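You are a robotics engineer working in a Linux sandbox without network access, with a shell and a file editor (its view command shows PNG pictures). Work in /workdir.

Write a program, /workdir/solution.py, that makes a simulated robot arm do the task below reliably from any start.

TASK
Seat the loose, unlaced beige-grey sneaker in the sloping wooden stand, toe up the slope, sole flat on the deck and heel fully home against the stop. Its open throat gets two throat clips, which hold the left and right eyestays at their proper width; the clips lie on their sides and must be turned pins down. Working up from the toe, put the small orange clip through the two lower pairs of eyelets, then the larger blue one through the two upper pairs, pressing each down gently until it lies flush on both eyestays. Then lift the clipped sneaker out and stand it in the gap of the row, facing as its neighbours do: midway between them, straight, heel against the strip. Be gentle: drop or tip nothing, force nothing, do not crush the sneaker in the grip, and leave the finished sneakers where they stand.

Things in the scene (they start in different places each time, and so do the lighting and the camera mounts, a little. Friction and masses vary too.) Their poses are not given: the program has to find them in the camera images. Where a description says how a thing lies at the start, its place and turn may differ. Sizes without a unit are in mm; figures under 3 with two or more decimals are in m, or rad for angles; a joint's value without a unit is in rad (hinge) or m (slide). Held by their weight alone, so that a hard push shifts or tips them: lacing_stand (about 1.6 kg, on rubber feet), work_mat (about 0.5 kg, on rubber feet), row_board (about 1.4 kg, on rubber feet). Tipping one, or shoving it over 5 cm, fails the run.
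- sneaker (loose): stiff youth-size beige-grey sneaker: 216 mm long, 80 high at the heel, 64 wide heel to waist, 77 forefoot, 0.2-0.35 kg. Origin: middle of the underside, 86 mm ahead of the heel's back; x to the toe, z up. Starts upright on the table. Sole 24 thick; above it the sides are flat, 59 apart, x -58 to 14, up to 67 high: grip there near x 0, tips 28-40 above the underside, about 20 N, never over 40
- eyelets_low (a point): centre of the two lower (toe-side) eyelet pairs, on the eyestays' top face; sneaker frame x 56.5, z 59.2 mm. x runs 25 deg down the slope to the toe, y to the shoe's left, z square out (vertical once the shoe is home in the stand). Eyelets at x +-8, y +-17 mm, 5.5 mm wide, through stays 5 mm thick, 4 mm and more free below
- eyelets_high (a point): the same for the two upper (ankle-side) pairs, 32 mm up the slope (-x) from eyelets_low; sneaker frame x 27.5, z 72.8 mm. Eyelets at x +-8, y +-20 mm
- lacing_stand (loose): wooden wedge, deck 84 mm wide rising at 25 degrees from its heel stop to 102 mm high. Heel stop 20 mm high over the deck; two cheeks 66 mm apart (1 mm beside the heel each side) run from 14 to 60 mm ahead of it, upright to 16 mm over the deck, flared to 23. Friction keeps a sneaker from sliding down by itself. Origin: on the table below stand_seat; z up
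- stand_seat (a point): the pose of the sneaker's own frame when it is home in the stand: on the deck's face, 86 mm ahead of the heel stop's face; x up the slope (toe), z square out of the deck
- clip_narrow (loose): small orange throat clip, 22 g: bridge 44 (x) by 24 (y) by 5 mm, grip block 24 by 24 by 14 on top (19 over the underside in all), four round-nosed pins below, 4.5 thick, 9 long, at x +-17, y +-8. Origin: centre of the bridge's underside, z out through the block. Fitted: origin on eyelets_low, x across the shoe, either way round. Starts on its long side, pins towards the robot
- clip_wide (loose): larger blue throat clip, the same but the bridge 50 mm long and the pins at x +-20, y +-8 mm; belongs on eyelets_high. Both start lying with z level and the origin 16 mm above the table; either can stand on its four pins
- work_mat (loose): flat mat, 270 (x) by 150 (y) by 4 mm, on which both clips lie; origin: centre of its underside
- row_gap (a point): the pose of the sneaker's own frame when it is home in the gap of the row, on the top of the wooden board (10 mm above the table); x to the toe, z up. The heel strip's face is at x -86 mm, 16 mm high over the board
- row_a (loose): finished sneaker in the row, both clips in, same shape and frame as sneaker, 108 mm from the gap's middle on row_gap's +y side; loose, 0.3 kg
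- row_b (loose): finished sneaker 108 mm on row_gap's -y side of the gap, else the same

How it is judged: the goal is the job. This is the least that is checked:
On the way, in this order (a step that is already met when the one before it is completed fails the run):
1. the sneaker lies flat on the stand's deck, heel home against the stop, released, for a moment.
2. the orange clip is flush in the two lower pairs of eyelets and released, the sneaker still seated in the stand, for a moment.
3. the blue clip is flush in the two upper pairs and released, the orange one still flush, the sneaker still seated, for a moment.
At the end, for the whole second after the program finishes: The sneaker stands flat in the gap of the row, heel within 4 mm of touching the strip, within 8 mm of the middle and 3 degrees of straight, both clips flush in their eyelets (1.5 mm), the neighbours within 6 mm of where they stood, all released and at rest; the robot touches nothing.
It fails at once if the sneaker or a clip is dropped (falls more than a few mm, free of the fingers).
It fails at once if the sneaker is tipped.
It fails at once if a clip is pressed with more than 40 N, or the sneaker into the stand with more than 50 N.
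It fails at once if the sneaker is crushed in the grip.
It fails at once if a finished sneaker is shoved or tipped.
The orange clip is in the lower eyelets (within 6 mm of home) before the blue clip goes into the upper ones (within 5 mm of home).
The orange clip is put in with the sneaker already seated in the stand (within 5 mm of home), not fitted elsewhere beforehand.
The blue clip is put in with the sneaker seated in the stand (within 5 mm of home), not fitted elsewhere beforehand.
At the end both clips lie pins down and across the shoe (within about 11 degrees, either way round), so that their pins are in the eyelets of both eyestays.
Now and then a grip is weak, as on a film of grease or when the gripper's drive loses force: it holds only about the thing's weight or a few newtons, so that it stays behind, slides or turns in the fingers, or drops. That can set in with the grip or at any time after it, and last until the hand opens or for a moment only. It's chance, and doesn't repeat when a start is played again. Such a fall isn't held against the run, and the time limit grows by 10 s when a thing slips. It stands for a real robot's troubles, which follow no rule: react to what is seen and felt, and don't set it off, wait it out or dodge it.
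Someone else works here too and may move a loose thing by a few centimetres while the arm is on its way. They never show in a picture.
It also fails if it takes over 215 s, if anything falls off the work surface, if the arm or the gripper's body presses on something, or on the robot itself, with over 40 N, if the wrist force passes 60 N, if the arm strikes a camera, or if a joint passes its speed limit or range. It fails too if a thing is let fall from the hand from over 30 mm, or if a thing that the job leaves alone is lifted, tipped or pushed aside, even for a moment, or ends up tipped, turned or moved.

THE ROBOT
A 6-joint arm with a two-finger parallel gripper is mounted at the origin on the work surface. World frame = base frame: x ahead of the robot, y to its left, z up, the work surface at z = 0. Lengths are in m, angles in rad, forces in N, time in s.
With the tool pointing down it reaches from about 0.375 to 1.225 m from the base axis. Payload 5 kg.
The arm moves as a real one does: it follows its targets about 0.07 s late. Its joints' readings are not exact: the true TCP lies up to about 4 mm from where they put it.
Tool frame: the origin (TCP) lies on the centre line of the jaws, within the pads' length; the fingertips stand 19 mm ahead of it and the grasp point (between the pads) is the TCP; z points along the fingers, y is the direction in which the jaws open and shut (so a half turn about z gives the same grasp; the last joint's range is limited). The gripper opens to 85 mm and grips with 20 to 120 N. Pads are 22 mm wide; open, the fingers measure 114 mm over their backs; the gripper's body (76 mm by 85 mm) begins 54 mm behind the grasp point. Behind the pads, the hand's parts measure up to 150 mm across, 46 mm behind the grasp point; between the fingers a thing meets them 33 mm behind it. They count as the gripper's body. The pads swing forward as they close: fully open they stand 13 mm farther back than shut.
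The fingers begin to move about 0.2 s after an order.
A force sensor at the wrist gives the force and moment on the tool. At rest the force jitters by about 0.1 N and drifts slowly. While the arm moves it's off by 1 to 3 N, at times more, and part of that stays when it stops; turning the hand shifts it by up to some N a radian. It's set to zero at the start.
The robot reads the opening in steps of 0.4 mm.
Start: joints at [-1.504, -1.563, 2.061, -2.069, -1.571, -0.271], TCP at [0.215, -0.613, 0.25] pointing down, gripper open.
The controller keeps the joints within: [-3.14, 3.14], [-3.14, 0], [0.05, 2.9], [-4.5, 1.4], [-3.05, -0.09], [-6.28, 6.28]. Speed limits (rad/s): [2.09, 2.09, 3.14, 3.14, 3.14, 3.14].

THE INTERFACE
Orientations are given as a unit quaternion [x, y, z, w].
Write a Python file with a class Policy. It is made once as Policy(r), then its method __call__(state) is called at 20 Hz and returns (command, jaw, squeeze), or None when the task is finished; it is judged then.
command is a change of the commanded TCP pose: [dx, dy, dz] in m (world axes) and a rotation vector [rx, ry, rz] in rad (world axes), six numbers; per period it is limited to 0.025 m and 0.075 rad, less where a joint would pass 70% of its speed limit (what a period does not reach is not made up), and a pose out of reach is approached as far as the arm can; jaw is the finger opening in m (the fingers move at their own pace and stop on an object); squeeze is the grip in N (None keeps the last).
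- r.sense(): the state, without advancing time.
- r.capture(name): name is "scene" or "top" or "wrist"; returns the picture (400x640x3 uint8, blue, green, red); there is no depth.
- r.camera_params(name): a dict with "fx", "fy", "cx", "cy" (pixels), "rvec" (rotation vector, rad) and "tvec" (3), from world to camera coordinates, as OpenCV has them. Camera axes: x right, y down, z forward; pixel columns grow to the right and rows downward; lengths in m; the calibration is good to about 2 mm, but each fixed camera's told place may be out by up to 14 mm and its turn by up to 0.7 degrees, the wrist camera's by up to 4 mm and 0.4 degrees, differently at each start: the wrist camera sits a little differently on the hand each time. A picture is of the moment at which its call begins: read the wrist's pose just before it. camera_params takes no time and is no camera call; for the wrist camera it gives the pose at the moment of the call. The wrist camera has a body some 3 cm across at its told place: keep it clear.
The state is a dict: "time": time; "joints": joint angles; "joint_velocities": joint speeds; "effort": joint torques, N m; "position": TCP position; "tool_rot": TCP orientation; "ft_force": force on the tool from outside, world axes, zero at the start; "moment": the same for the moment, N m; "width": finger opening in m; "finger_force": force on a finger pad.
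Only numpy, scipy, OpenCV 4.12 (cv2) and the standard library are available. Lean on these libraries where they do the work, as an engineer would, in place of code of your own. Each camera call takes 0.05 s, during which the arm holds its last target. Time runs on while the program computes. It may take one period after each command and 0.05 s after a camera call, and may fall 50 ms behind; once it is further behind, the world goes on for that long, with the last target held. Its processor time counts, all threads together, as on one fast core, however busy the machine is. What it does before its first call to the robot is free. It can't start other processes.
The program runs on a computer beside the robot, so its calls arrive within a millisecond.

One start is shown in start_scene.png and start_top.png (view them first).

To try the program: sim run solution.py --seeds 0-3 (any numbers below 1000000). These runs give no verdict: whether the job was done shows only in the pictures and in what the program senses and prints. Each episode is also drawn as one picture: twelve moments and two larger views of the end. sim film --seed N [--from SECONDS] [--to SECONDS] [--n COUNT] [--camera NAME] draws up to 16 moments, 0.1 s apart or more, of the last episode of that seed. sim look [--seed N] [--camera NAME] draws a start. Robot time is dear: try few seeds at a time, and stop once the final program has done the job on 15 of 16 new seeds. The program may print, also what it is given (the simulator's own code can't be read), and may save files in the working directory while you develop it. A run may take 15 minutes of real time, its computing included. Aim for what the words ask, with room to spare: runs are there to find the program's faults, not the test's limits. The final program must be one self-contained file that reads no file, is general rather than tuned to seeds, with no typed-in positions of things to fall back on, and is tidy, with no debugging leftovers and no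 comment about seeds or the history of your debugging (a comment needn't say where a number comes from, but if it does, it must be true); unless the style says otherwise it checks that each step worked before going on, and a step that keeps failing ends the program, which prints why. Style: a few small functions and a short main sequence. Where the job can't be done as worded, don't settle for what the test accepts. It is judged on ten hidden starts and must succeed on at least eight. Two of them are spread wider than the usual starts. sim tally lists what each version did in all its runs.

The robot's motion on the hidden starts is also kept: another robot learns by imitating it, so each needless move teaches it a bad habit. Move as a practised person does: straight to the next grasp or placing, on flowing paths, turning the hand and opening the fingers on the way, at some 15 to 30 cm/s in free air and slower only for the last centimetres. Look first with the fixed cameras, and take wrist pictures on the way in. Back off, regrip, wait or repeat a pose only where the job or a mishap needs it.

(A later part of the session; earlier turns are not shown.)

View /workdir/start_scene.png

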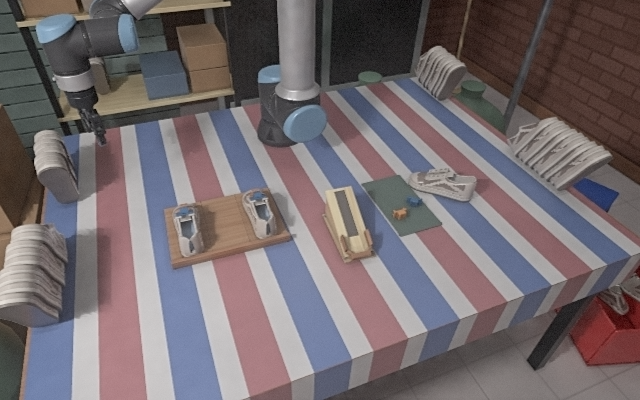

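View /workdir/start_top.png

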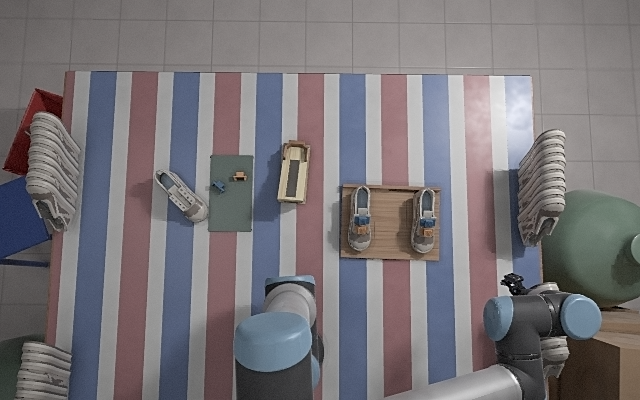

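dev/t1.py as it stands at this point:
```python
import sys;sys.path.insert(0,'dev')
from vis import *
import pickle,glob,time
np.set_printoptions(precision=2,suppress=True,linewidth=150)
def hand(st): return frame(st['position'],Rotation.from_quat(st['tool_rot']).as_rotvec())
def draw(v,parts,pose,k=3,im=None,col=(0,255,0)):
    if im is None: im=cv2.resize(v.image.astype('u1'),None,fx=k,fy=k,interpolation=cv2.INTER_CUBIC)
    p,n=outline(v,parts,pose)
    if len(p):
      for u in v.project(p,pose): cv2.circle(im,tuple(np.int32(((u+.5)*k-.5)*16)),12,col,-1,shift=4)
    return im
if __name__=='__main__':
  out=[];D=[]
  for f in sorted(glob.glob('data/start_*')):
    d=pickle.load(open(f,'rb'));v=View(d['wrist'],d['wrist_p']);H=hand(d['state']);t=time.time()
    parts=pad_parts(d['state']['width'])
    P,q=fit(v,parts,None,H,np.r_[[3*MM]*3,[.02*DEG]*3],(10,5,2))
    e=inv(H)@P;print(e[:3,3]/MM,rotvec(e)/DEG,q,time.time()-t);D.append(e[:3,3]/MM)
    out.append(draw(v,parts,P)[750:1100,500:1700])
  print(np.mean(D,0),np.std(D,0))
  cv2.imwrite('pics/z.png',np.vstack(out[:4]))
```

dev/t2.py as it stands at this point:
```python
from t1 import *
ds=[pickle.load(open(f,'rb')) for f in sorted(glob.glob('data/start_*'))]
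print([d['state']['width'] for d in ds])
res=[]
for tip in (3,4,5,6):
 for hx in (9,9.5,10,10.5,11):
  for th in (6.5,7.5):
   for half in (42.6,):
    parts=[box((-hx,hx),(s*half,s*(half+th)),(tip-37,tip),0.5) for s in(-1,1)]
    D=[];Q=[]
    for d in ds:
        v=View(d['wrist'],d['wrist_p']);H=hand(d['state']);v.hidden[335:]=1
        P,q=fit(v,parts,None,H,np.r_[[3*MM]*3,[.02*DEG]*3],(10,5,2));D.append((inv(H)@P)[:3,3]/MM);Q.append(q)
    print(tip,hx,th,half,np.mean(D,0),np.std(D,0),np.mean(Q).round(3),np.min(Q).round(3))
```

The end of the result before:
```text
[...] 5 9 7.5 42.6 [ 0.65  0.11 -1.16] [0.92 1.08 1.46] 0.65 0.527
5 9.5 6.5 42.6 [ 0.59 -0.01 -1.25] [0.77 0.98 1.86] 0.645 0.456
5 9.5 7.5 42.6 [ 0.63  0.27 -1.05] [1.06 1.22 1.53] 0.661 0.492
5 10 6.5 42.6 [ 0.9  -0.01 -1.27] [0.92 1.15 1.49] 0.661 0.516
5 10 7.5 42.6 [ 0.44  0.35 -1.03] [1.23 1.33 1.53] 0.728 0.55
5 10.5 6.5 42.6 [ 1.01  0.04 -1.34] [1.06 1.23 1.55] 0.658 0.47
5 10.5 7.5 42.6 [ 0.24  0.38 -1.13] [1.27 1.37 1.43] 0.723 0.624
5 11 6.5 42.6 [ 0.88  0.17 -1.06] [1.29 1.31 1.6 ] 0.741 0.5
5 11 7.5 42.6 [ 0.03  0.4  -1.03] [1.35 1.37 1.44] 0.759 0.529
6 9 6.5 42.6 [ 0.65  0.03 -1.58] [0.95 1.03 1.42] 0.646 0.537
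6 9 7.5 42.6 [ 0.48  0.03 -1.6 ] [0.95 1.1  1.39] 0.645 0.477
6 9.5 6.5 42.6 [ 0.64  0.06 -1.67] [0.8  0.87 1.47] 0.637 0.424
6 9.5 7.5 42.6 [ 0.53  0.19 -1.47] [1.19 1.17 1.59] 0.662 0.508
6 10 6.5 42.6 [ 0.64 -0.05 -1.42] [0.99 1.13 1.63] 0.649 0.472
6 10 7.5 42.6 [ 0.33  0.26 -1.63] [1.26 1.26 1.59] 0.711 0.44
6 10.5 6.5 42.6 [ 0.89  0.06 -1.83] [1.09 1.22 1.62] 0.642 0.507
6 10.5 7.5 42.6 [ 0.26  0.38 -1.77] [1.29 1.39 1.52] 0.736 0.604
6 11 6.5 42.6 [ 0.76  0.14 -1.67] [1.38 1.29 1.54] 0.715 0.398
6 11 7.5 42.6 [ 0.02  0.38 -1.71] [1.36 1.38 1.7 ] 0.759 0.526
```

```bash
cd /workdir; cat > dev/t3.py <<'E'
from t1 import *
ds=[pickle.load(open(f,'rb')) for f in sorted(glob.glob('data/start_*'))]
def probe(v,px,n,reach=9):
    px=np.array(px,float);n=np.tile(np.array(n,float)/norm(n),(len(px),1))
    o,s=find_edges(v,px,n,reach,lambda c:-c.max(2)/40)
    return np.median(px+o[:,None]*n,0)
M=[]
for d in ds:
    v=View(d['wrist'],d['wrist_p'])
    l=probe(v,[(246,r) for r in range(280,291)],(1,0),12);r=probe(v,[(484,r) for r in range(280,291)],(-1,0),12)
    lt=probe(v,[(l[0]-k,266) for k in range(6,16)],(0,-1));rt=probe(v,[(r[0]+k,266) for k in range(9,22)],(0,-1))
    pm=probe(v,[(k,383) for k in range(335,350)],(0,-1),14)
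    M.append([l[0],r[0],r[0]-l[0],lt[1],rt[1],pm[1]]);print(np.array(M[-1]))
print(np.mean(M,0),np.std(M,0))
H=hand(d['state'])
for tip in (3,6):
  print(v.project(np.array([[11,-42.6,tip],[11,42.6,tip],[0,-42.6,tip],[0,42.6,tip],[-11,-42.6,tip],[-11,42.6,tip]])*MM,H))
L,_=pickle.load(open('data/survey.pkl','rb'));o=[]
for l in L[17:22]:
    v=View(l['im'],l['p']);H=hand(l['st']);o.append(draw(v,pad_parts(l['st']['width']),H@shift(-.84*MM,-1.69*MM,0))[700:1100,500:1700])
cv2.imwrite('pics/z.png',np.vstack(o))
E
python3 dev/t3.py
```

View /workdir/pics/z.png

```text
[242.57 479.99 237.42 264.95 264.77 380.25]
[252.81 491.31 238.49 268.04 266.33 384.96]
[249.75 489.39 239.64 261.84 261.14 377.04]
[252.03 487.96 235.93 267.05 268.01 383.03]
[251.86 482.98 231.12 263.53 259.82 386.3 ]
[253.9  487.55 233.65 269.35 261.09 383.7 ]
[251.76 494.14 242.37 264.04 263.8  379.24]
[246.5  485.02 238.52 261.91 260.96 375.73]
[245.65 484.17 238.52 263.66 264.55 378.97]
[242.53 492.7  250.18 261.71 261.51 377.87]
[244.11 477.33 233.22 264.23 263.28 375.91]
[253.99 488.63 234.65 266.95 267.22 380.98]
[247.98 489.4  241.42 263.24 259.94 376.2 ]
[242.93 494.85 251.92 263.39 263.02 380.96]
[248.45 487.53 239.07 264.56 263.25 380.08] [4.2  4.97 5.76 2.31 2.57 3.31]
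[[247.3  260.74]
 [490.67 260.78]
 [248.77 289.17]
 [487.13 289.21]
 [250.19 316.45]
 [483.74 316.5 ]]
[[248.78 257.27]
 [487.14 257.31]
 [250.19 285.2 ]
 [483.75 285.24]
 [251.55 312.02]
 [480.49 312.07]]
```

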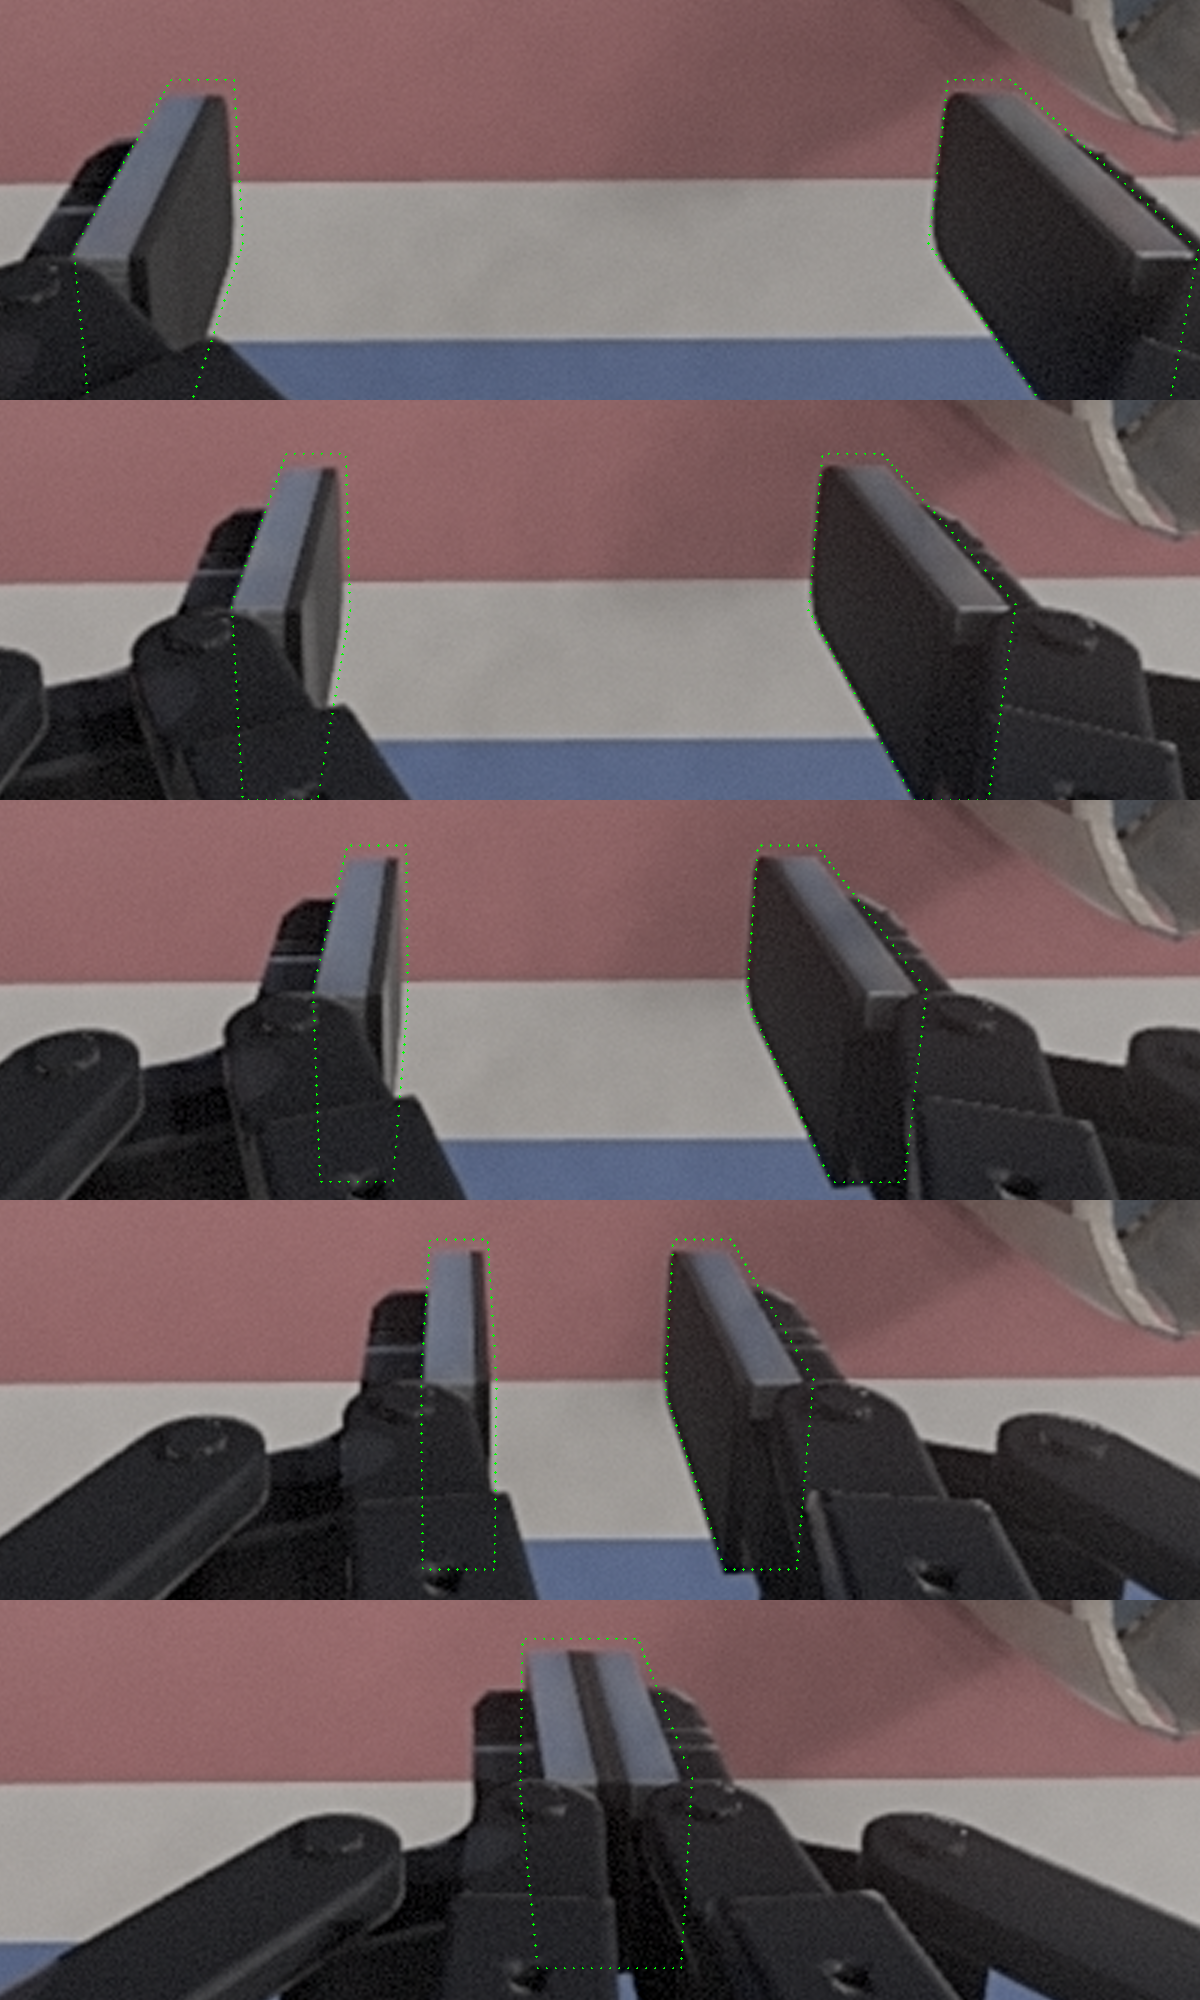

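```bash
cd /workdir; cat > dev/t2.py <<'E'
from t1 import *
ds=[pickle.load(open(f,'rb')) for f in sorted(glob.glob('data/start_*'))]
L,_=pickle.load(open('data/survey.pkl','rb'))
def pads(tip,r,half,th):
    prof=[(s*(11-r+r*np.cos(a)),tip-r+r*np.sin(a)) for s in(-1,1) for a in np.linspace(0,np.pi/2,4)]+[(-11,tip-37),(11,tip-37)]
    return [np.array([(x,s*y,z) for x,z in prof for y in(half,half+th)])*MM for s in(-1,1)]
def cal(im,p,st,parts):
    v=View(im,p);H=hand(st);v.hidden[335:]=1
    P,q=fit(v,parts,lambda c:-c.max(2)/60,H,np.r_[[3*MM]*3,[.02*DEG]*3],(9,6,3,2));return (inv(H)@P)[:3,3]/MM,q,v,P
for tip in (5,6):
 for r in (3,4,5):
  for th in (6.5,7.5):
   for half in (42.8,):
    parts=pads(tip,r,half,th)
    A=[cal(d['wrist'],d['wrist_p'],d['state'],parts) for d in ds];B=[cal(l['im'],l['p'],l['st'],pads(tip,r,half-.2,th)) for l in L[1:18]]
    D=[a[0] for a in A];Q=[a[1] for a in A];E=[b[0] for b in B]
    print(tip,r,th,half,np.mean(D,0),np.std(D,0),np.mean(Q).round(3),np.min(Q).round(3),'|',np.mean(E,0),np.std(E,0),D[0])
parts=pads(6,4,42.8,7)
A=[cal(d['wrist'],d['wrist_p'],d['state'],parts) for d in ds]
cv2.imwrite('pics/z.png',np.vstack([np.hstack([np.hstack([(m:=draw(a[2],parts,a[3]))[750:1050,560:800],m[750:1050,1400:1700]]) for a in A[i:i+3]]) for i in range(0,12,3)]))
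E
python3 dev/t2.py
```

View /workdir/pics/z.png

```text
5 3 6.5 42.8 [ 0.07  0.43 -0.63] [1.38 1.42 1.94] 0.578 0.279 | [-0.49 -2.34 -0.75] [0.2  0.03 0.15] [-0.55 -2.25 -0.96]
5 3 7.5 42.8 [ 0.03  0.44 -0.78] [1.47 1.45 1.68] 0.509 0.333 | [-0.41 -2.35 -0.71] [0.33 0.03 0.17] [-1.02 -2.33 -0.7 ]
5 4 6.5 42.8 [ 0.12  0.45 -0.61] [1.37 1.44 1.7 ] 0.619 0.325 | [-0.45 -2.34 -0.61] [0.1  0.02 0.07] [-0.47 -2.28 -0.7 ]
5 4 7.5 42.8 [ 0.19  0.45 -0.68] [1.47 1.45 1.68] 0.541 0.285 | [-0.33 -2.34 -0.62] [0.13 0.02 0.08] [-0.65 -2.33 -0.66]
5 5 6.5 42.8 [ 0.23  0.45 -0.41] [1.4  1.44 1.69] 0.609 0.325 | [-0.34 -2.34 -0.38] [0.07 0.02 0.06] [-0.39 -2.28 -0.47]
5 5 7.5 42.8 [ 0.31  0.45 -0.48] [1.47 1.45 1.7 ] 0.577 0.317 | [-0.19 -2.34 -0.44] [0.05 0.02 0.07] [-0.34 -2.3  -0.56]
6 3 6.5 42.8 [-0.2   0.34 -1.11] [1.56 1.34 2.3 ] 0.556 0.268 | [-0.58 -2.26 -1.55] [0.43 0.3  0.71] [-0.55 -2.25 -1.93]
6 3 7.5 42.8 [ 0.03  0.44 -1.75] [1.46 1.44 1.66] 0.507 0.333 | [-0.42 -2.35 -1.69] [0.33 0.03 0.17] [-1.02 -2.32 -1.68]
6 4 6.5 42.8 [ 0.11  0.45 -1.59] [1.39 1.44 1.71] 0.613 0.331 | [-0.55 -2.25 -1.39] [0.38 0.36 0.81] [-0.47 -2.28 -1.69]
6 4 7.5 42.8 [ 0.2   0.41 -1.46] [1.44 1.43 2.03] 0.537 0.234 | [-0.33 -2.34 -1.61] [0.13 0.02 0.07] [-0.65 -2.33 -1.64]
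6 5 6.5 42.8 [ 0.25  0.43 -1.28] [1.39 1.43 1.86] 0.607 0.288 | [-0.35 -2.34 -1.37] [0.06 0.02 0.06] [-0.39 -2.28 -1.47]
6 5 7.5 42.8 [ 0.33  0.43 -1.37] [1.44 1.44 1.84] 0.576 0.306 | [-0.19 -2.34 -1.43] [0.05 0.02 0.06] [-0.35 -2.29 -1.54]
```

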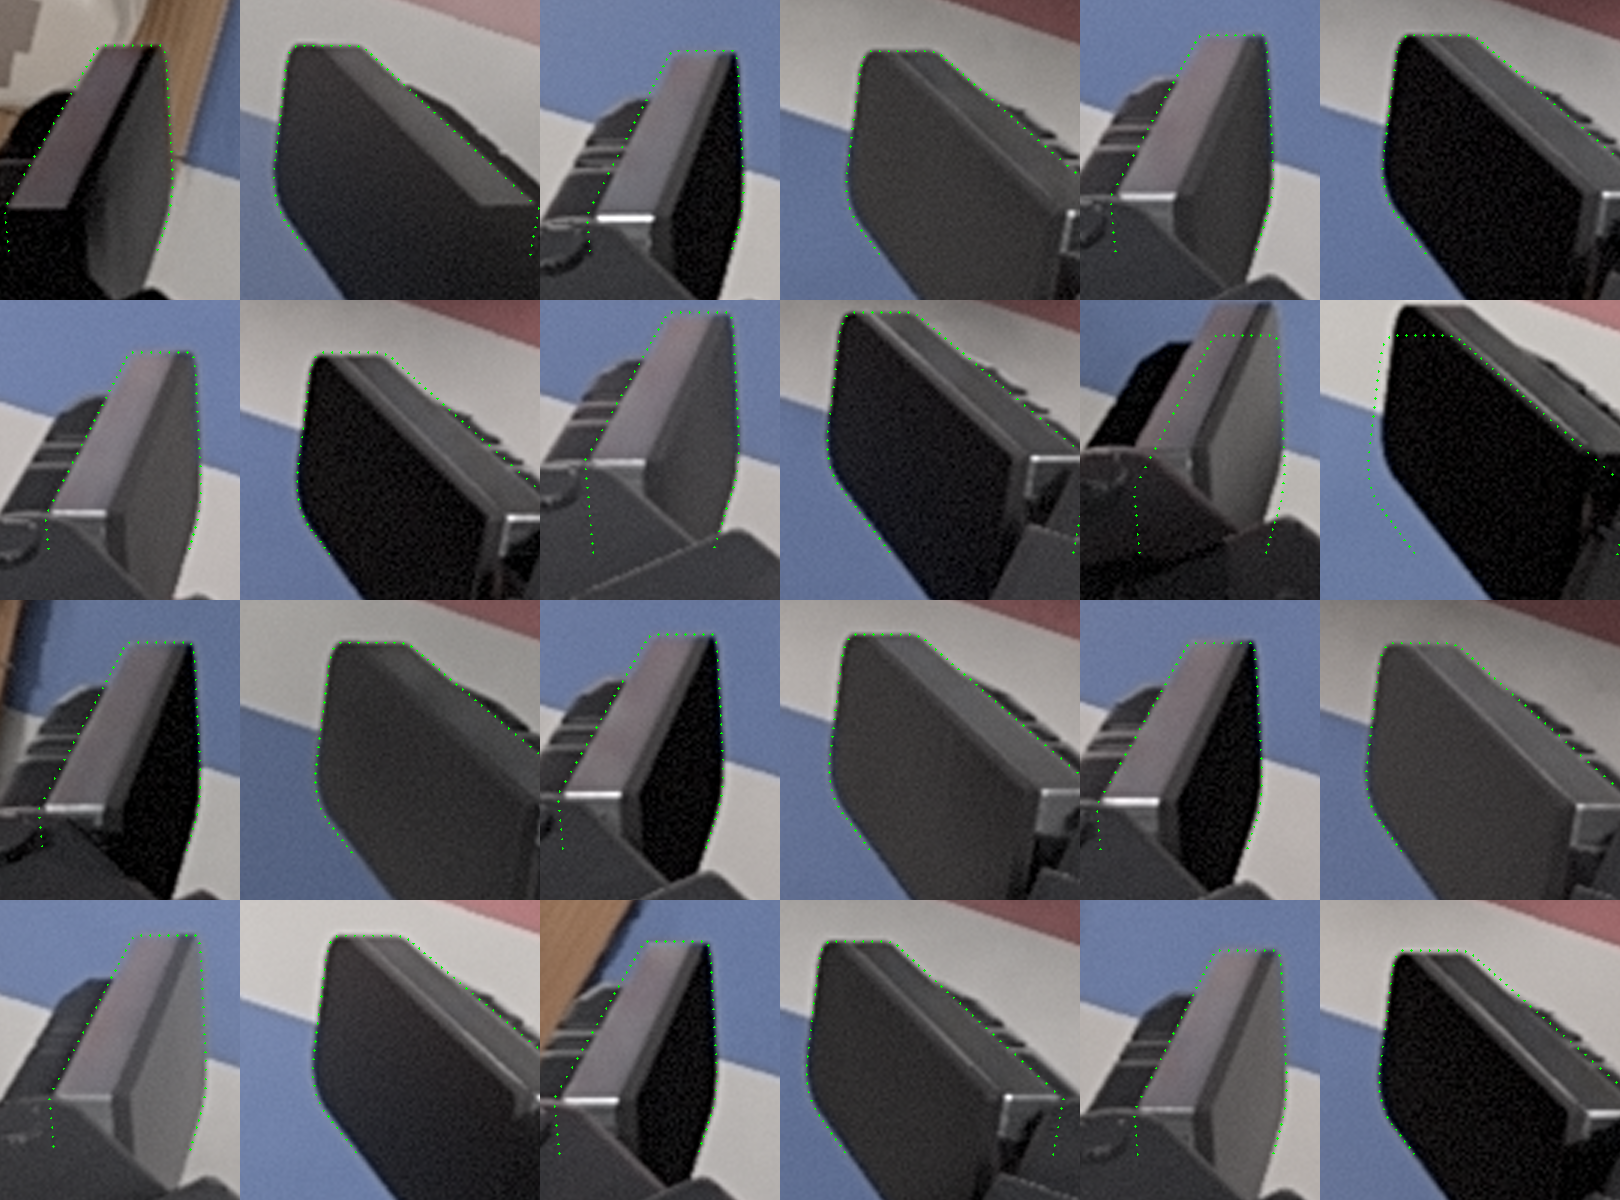

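```bash
cd /workdir; cat > dev/t4.py <<'E'
from t1 import *
ds=[pickle.load(open(f,'rb')) for f in sorted(glob.glob('data/start_*'))]
rows=[]
for i in (0,5,6,13):
    im=ds[i]['top'][110:300,130:470]
    h=cv2.cvtColor(im.astype('f4')/255,cv2.COLOR_BGR2HSV)
    S=cv2.applyColorMap(np.uint8((h[...,1]/.8).clip(0,1)*255),cv2.COLORMAP_TURBO)
    Hh=cv2.cvtColor(np.dstack([h[...,0],(h[...,1]*4).clip(0,1),np.ones_like(h[...,0])]),cv2.COLOR_HSV2BGR)
    rows.append(cv2.resize(np.hstack([im,S,np.uint8(Hh*255)]),None,fx=2,fy=2,interpolation=cv2.INTER_NEAREST))
cv2.imwrite('pics/z.png',np.vstack(rows))
L,_=pickle.load(open('data/survey.pkl','rb'));L2,_=pickle.load(open('data/survey2.pkl','rb'))
def hs(im,x,y):
    c=im[y-1:y+2,x-1:x+2].reshape(-1,3).mean(0);return c,cv2.cvtColor(np.float32(c/255)[None,None],cv2.COLOR_BGR2HSV)[0,0]
for n,im,x,y in [('or top',L[10]['im'],360,285),('or face',L[10]['im'],355,252),('or shade',L[16]['im'],400,105),('bl top',L[11]['im'],400,125),('bl shade',L[11]['im'],375,145),('bl dark',L2[6]['im'],605,60),('stripe',L[11]['im'],200,200),('mat',L[11]['im'],400,250),('red',L[11]['im'],400,50),('white',L[11]['im'],300,50),('board',L2[2]['im'],340,100),('strip',L2[2]['im'],340,265),('deck',L2[3]['im'],390,220),('grip',L2[3]['im'],390,100),('cheek',L2[6]['im'],90,160),('insole',L2[2]['im'],170,210),('rowor',L2[2]['im'],125,35),('rowor',L2[2]['im'],170,50),('rowbl',L2[2]['im'],120,95),('rowbl',L2[2]['im'],172,110),('stay',L[17]['im'],542,90),('vamp',L[17]['im'],560,20)]:
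    print(n,*hs(im,x,y))
E
python3 dev/t4.py
```

View /workdir/pics/z.png

```text
or top [ 87.11 140.22 201.22] [27.93  0.57  0.79]
or face [ 82.22 134.78 191.89] [28.75  0.57  0.75]
or shade [36.67 49.22 65.89] [25.78  0.44  0.26]
bl top [150.33 117.78  84.67] [209.75   0.44   0.59]
bl shade [63.78 57.78 45.  ] [199.17   0.29   0.25]
bl dark [55.22 44.67 31.78] [207.01   0.42   0.22]
stripe [170.33 135.67 121.22] [222.35   0.29   0.67]
mat [104.44 112.22  99.33] [143.79   0.11   0.44]
red [117.67 115.89 161.33] [357.65   0.28   0.63]
white [171.44 174.33 177.44] [28.89  0.03  0.7 ]
board [ 86.78 114.78 148.22] [27.34  0.41  0.58]
strip [ 97.56 124.22 169.89] [22.12  0.43  0.67]
deck [105.78 136.   153.89] [37.69  0.31  0.6 ]
grip [71.67 77.   84.  ] [25.95  0.15  0.33]
cheek [45.22 62.11 92.67] [21.36  0.51  0.36]
insole [121.56 110.78  99.44] [209.25   0.18   0.48]
rowor [103.   139.44 189.67] [25.23  0.46  0.74]
rowor [ 95.33 148.44 210.67] [27.63  0.55  0.83]
rowbl [143.11 117.22  95.33] [212.51   0.33   0.56]
rowbl [171.11 137.89 105.44] [210.36   0.38   0.67]
stay [139.89 148.   156.  ] [30.21  0.1   0.61]
vamp [107.56 113.22 123.11] [21.86  0.13  0.48]
```

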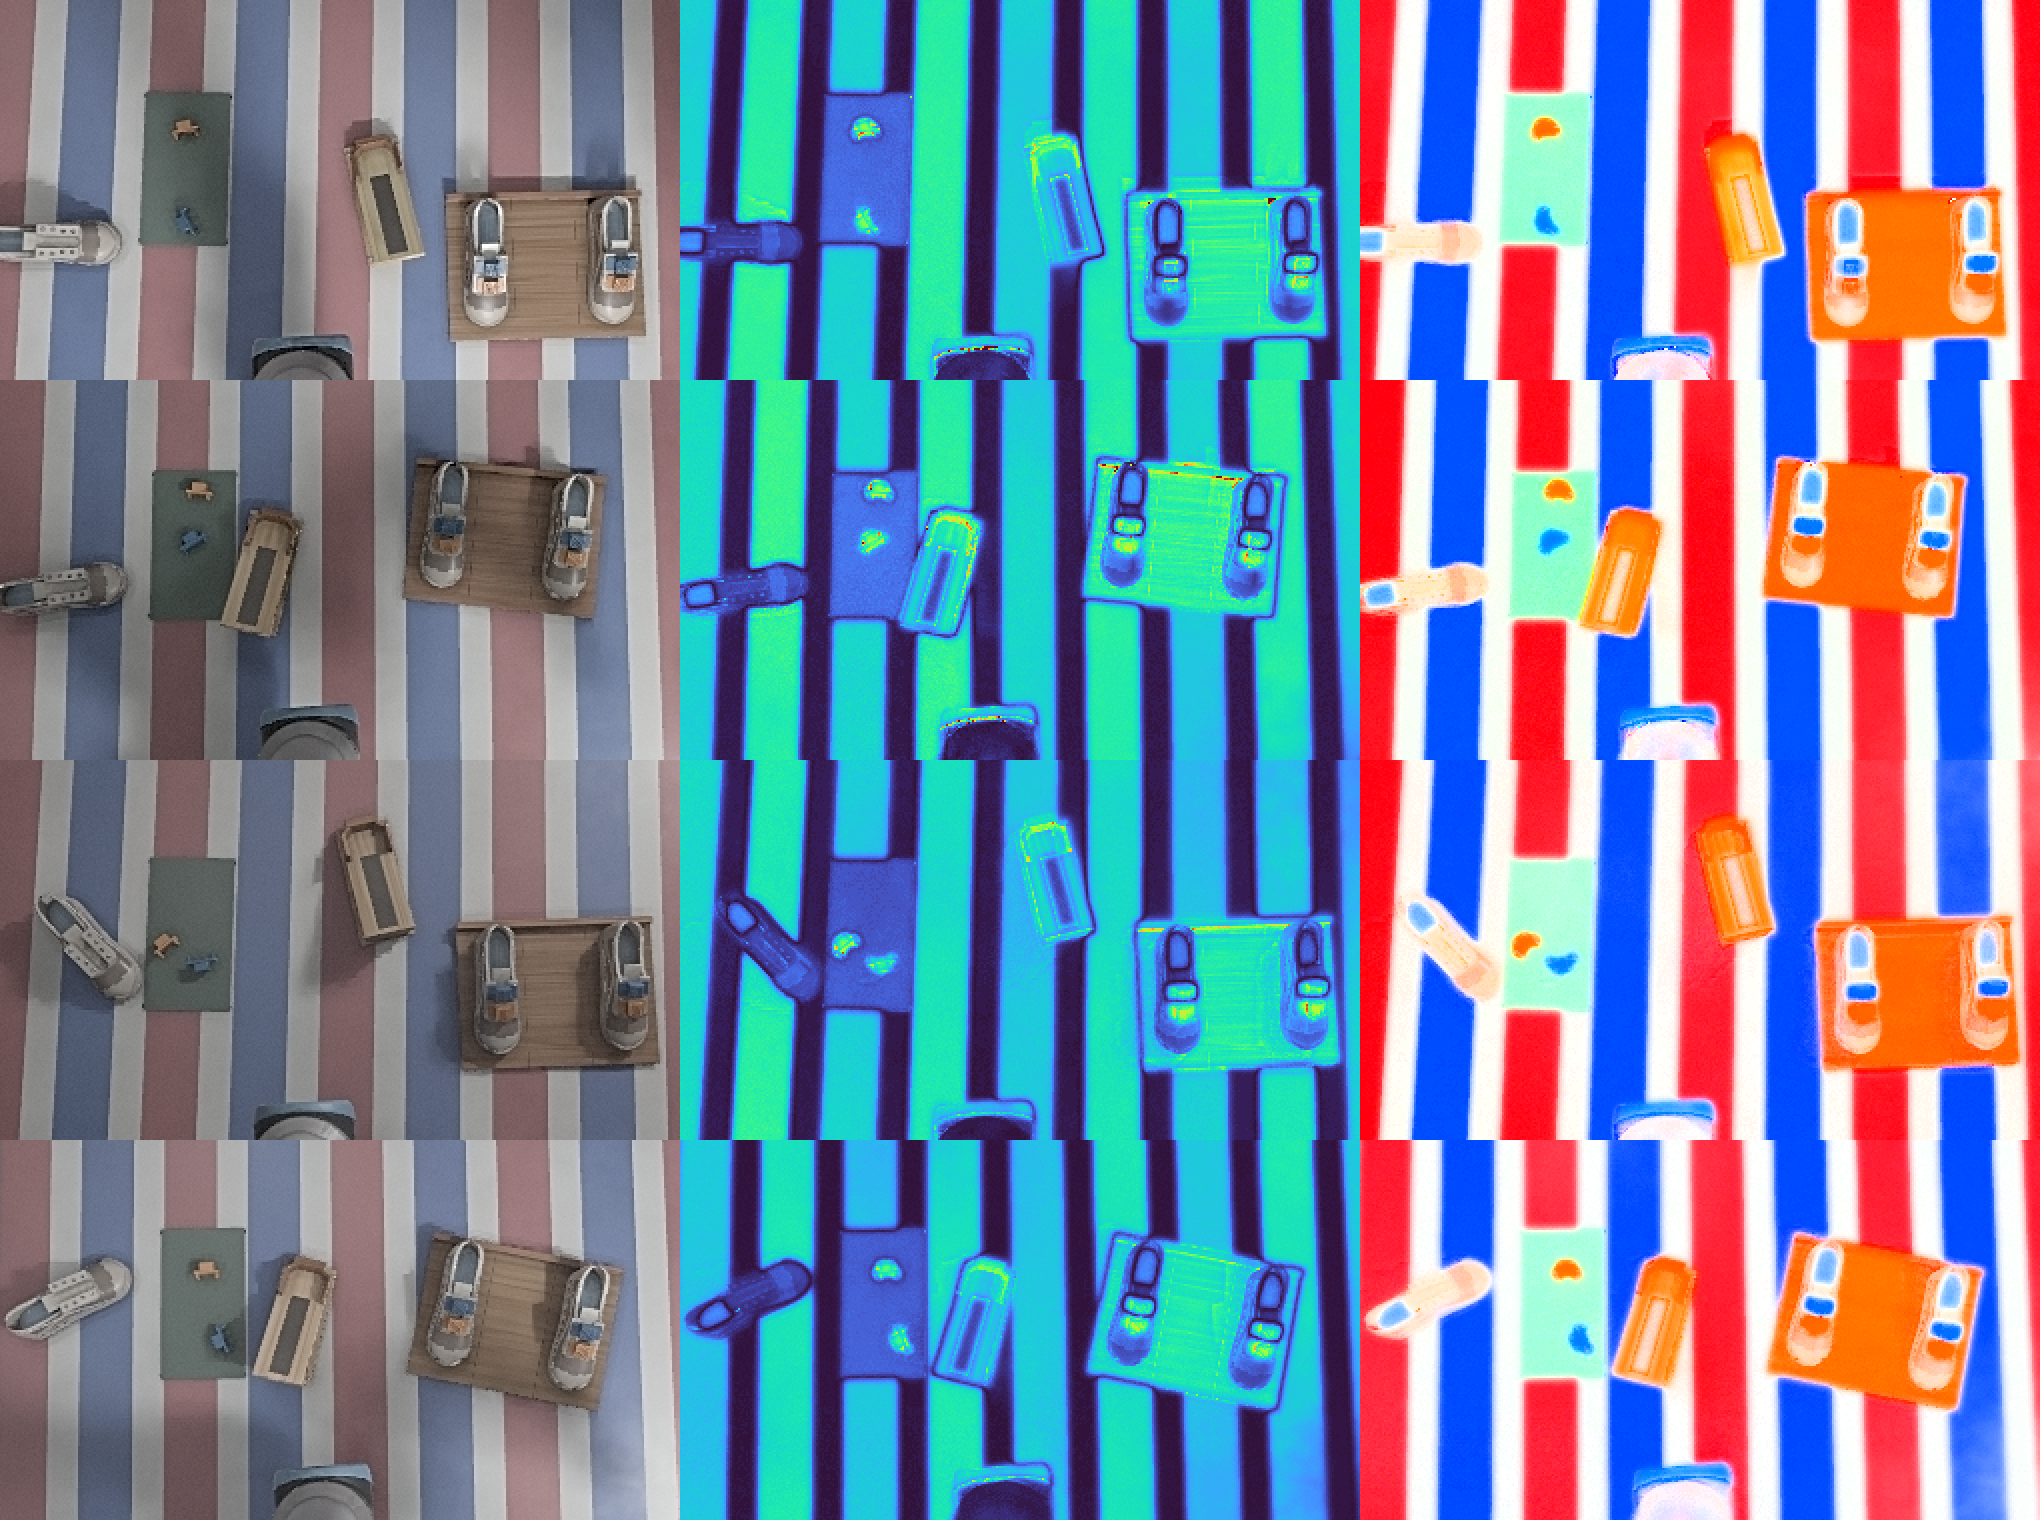

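```bash
cd /workdir; cat >> dev/vis.py <<'E'


def tint(hues, saturations):
    """A soft 0..1 test for a colour, on arrays of BGR values."""
    def level(colours):
        hue, saturation, _ = cv2.split(cv2.cvtColor(colours + 1, cv2.COLOR_BGR2HSV))
        by_hue = np.minimum(hue - hues[0], hues[1] - hue) / 6
        by_saturation = np.minimum(saturation / saturations[0] - 1, 1 - saturation / saturations[1]) * 3
        return (0.5 + np.minimum(by_hue, by_saturation)).clip(0, 1)
    return level


def darkness(colours):
    return cv2.cvtColor(colours, cv2.COLOR_BGR2GRAY) / -60


WOOD, BEIGE = tint((14, 55), (0.22, 2)), tint((8, 55), (0.055, 0.22))
GREEN, INSOLE = tint((80, 180), (0.04, 2)), tint((185, 217), (0.07, 2))
ORANGE, BLUE = tint((18, 42), (0.3, 2)), tint((185, 217), (0.22, 2))


def grid(x, y, z):
    return np.array(list(itertools.product(x, y, z)), float) * MM


def search(view, marks, poses, span, step):
    """The pose, of these each slid about on the level, at which the marks best meet their colours; and its score."""
    maps = {test: test(view.image) * (1 - view.hidden) for test in {mark[0] for mark in marks}}
    total = sum(max(weight, 0) for _, weight, _ in marks)
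    for _ in range(2):
        slides = np.mgrid[-span:span + step / 2:step, -span:span + step / 2:step, 0:1].reshape(3, -1).T
        in_camera = np.float32(slides @ view.from_world[:3, :3].T)
        scores = np.zeros((len(poses), len(slides)))
        for score, pose in zip(scores, poses):
            for test, weight, points in marks:
                local = np.float32(apply(view.from_world @ pose, points))
                x, y, z = (local[:, None, i] + in_camera[:, i] for i in range(3))
                columns, rows = (a / z * float(f) + float(c) for a, f, c in zip((x, y), view.focal, view.centre))
                score += weight / total * cv2.remap(maps[test], columns, rows, cv2.INTER_LINEAR).mean(0)
        i, j = np.unravel_index(scores.argmax(), scores.shape)
        best = shift(*slides[j]) @ poses[i]
        poses, span, step = turned(best, 6 * DEG, 2 * DEG), step, step / 4
    return best, scores.max()


def turned(pose, span, step):
    """The pose turned about the vertical through its origin, in steps up to span either way."""
    spot = shift(*pose[:3, 3])
    return [spot @ turn(z=angle) @ inv(spot) @ pose for angle in np.arange(-span, span + step / 2, step)]
E
cat > dev/t5.py <<'E'
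from t1 import *
LOW,HIGH=frame((.0565,0,.0592),(0,25*DEG,0)),frame((.0275,0,.0728),(0,25*DEG,0))
SHOE=[(BEIGE,2,np.vstack([grid((10,45),(-20,0,20),(65,)),grid((85,110),(-22,0,22),(38,))])),(INSOLE,1,grid((-55,-45,-35),(-5,5),(35,))),
 (BEIGE,-1,np.vstack([grid((-60,0,60,110),(-52,52),(20,)),grid((145,),(-15,15),(20,))]))]
STAND=[(WOOD,2,np.vstack([grid((-70,-30,10,50,90,115),(-30,30),(0,)),grid((-75,-40,118),(0,),(0,))])),(WOOD,-2,grid((-15,10,35,60,85),(-7,7),(0,))),(WOOD,-1,np.vstack([grid((-60,20,100),(-62,62),(-10,)),grid((-115,140),(-25,25),(0,))]))]
ROW=[(BLUE,1,grid((28,38),(-118,-98,98,118),(85,))),(WOOD,1,grid((-70,20,110),(-50,0,50),(0,))),(BEIGE,1,grid((95,115),(-120,-96,96,120),(38,))),(INSOLE,1,grid((-55,-35),(-108,108),(35,)))]
MAT=[(GREEN,1,grid((-125,-60,0,60,125),(-65,0,65),(4,))),(GREEN,-1,np.vstack([grid((-100,0,100),(-85,85),(4,)),grid((-145,145),(-50,0,50),(4,))]))]
def clipmarks(c,h): return [(c,1,np.vstack([grid((2-h,h-2),(-10,10),(2.5,)),grid((-10,0,10),(-10,10),(2.5,17)),grid((5-h,h-5),(-8,8),(-7,))]))]
def dm(v,im,marks,P,k):
    for t,w,p in marks:
        for u in v.project(p,P): cv2.circle(im,tuple(np.int32((u+.5)*k)),2,(0,255,0) if w>0 else (0,0,255),-1)
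if __name__=='__main__':
  ds=[pickle.load(open(f,'rb')) for f in sorted(glob.glob('data/start_*'))];out=[]
  for d in ds:
    v=View(d['top'],d['top_p']);t=time.time();im=cv2.resize(d['top'],None,fx=2.5,fy=2.5,interpolation=cv2.INTER_CUBIC)
    c=shift(.6,0,0);r=[]
    row,q=search(v,ROW,turned(c@shift(z=.01)@turn(z=np.pi),60*DEG,10*DEG),.75,.015);dm(v,im,ROW,row,2.5);r+=[q]
    v.hidden|=v.silhouette([box((-110,160),(-170,170),(0,60))],row)
    st,q=search(v,STAND,turned(c@shift(z=.05)@turn(z=np.pi)@turn(y=-25*DEG),60*DEG,10*DEG),.75,.012);dm(v,im,STAND,st,2.5);r+=[q]
    sh,q=search(v,SHOE,turned(c,180*DEG,12*DEG),.75,.015);dm(v,im,SHOE,sh,2.5);r+=[q]
    mt,q=search(v,MAT,turned(c,90*DEG,15*DEG),.75,.02);dm(v,im,MAT,mt,2.5);r+=[q]
    v.hidden=1-v.silhouette([box((-140,140),(-80,80),(0,25))],mt)
    for col,h in((ORANGE,22),(BLUE,25)):
        P,q=search(v,clipmarks(col,h),turned(shift(*mt[:2,3],.016)@turn(z=np.pi/2)@turn(x=np.pi/2),96*DEG,12*DEG),.14,.005);draw(v,clip_parts(h),P,2.5,im);r+=[q,heading(P[:3,2])/DEG]
    w=d['top'][100:300,100:500].reshape(-1,3).astype(float);s=1-w.min(1)/(w.max(1)+1);w=w[(s<.08)&(w.max(1)>100)].mean(0)
    print(np.array(r),round(time.time()-t,2),st[:2,3],(w/w[1]).round(3)*100)
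    out.append(im[300:750,270:1220])
  cv2.imwrite('pics/o1.png',np.vstack([np.hstack(out[i:i+2]) for i in range(0,8,2)]))
  cv2.imwrite('pics/o2.png',np.vstack([np.hstack(out[i:i+2]) for i in range(8,14,2)]))
E
python3 dev/t5.py
```

View /workdir/pics/o1.png

```text
[ 0.88  0.61  0.78  0.93  0.52 18.    0.74 94.  ] 0.21 [ 0.49 -0.08] [100.  100.  100.5]
[  0.94   0.52   0.57   0.59   0.45 -32.     0.82  42.  ] 0.21 [ 0.63 -0.03] [100.7 100.   99.9]
[   0.99    0.73    0.85    0.93    0.58   20.      0.8  -102.  ] 0.22 [ 0.44 -0.1 ] [100.2 100.  100.4]
[ 1.    0.56  0.84  0.93  0.52 20.    0.84 30.  ] 0.24 [ 0.49 -0.06] [ 99.9 100.  100.8]
[  1.     0.7    0.81   0.89   0.45  30.     0.73 -98.  ] 0.25 [0.53 0.03] [100.5 100.  101.1]
[ 0.98  0.86  0.92  0.86  0.5  -4.    0.84 18.  ] 0.24 [0.5 0.1] [ 99.6 100.  100.1]
[  0.8    0.68   0.85   0.93   0.42  56.     0.56 -34.  ] 0.23 [ 0.66 -0.08] [ 99.7 100.  100.8]
[  0.98   0.82   0.74   0.97   0.41 -16.     0.8   14.  ] 0.21 [0.64 0.04] [100.4 100.  100.1]
[  0.98   0.45   0.7    0.98   0.41 -14.     0.79   8.  ] 0.22 [0.47 0.04] [ 99.8 100.   99.7]
[ 0.97  0.58  0.74  1.    0.5  26.    0.84  6.  ] 0.24 [ 0.63 -0.05] [ 99.7 100.  100. ]
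[  0.96   0.63   0.85   0.91   0.32 -18.     0.67 -84.  ] 0.21 [0.55 0.03] [100.  100.  100.4]
[  0.97   0.56   0.81   0.98   0.37  70.     0.71 -84.  ] 0.22 [ 0.53 -0.06] [100.1 100.  100. ]
[  0.92   0.59   0.89   1.     0.51  14.     0.85 -28.  ] 0.19 [0.48 0.1 ] [100.2 100.  100.5]
[ 0.94  0.53  0.73  0.93  0.3  -2.    0.69 90.  ] 0.21 [0.54 0.07] [100.3 100.  100.5]
```

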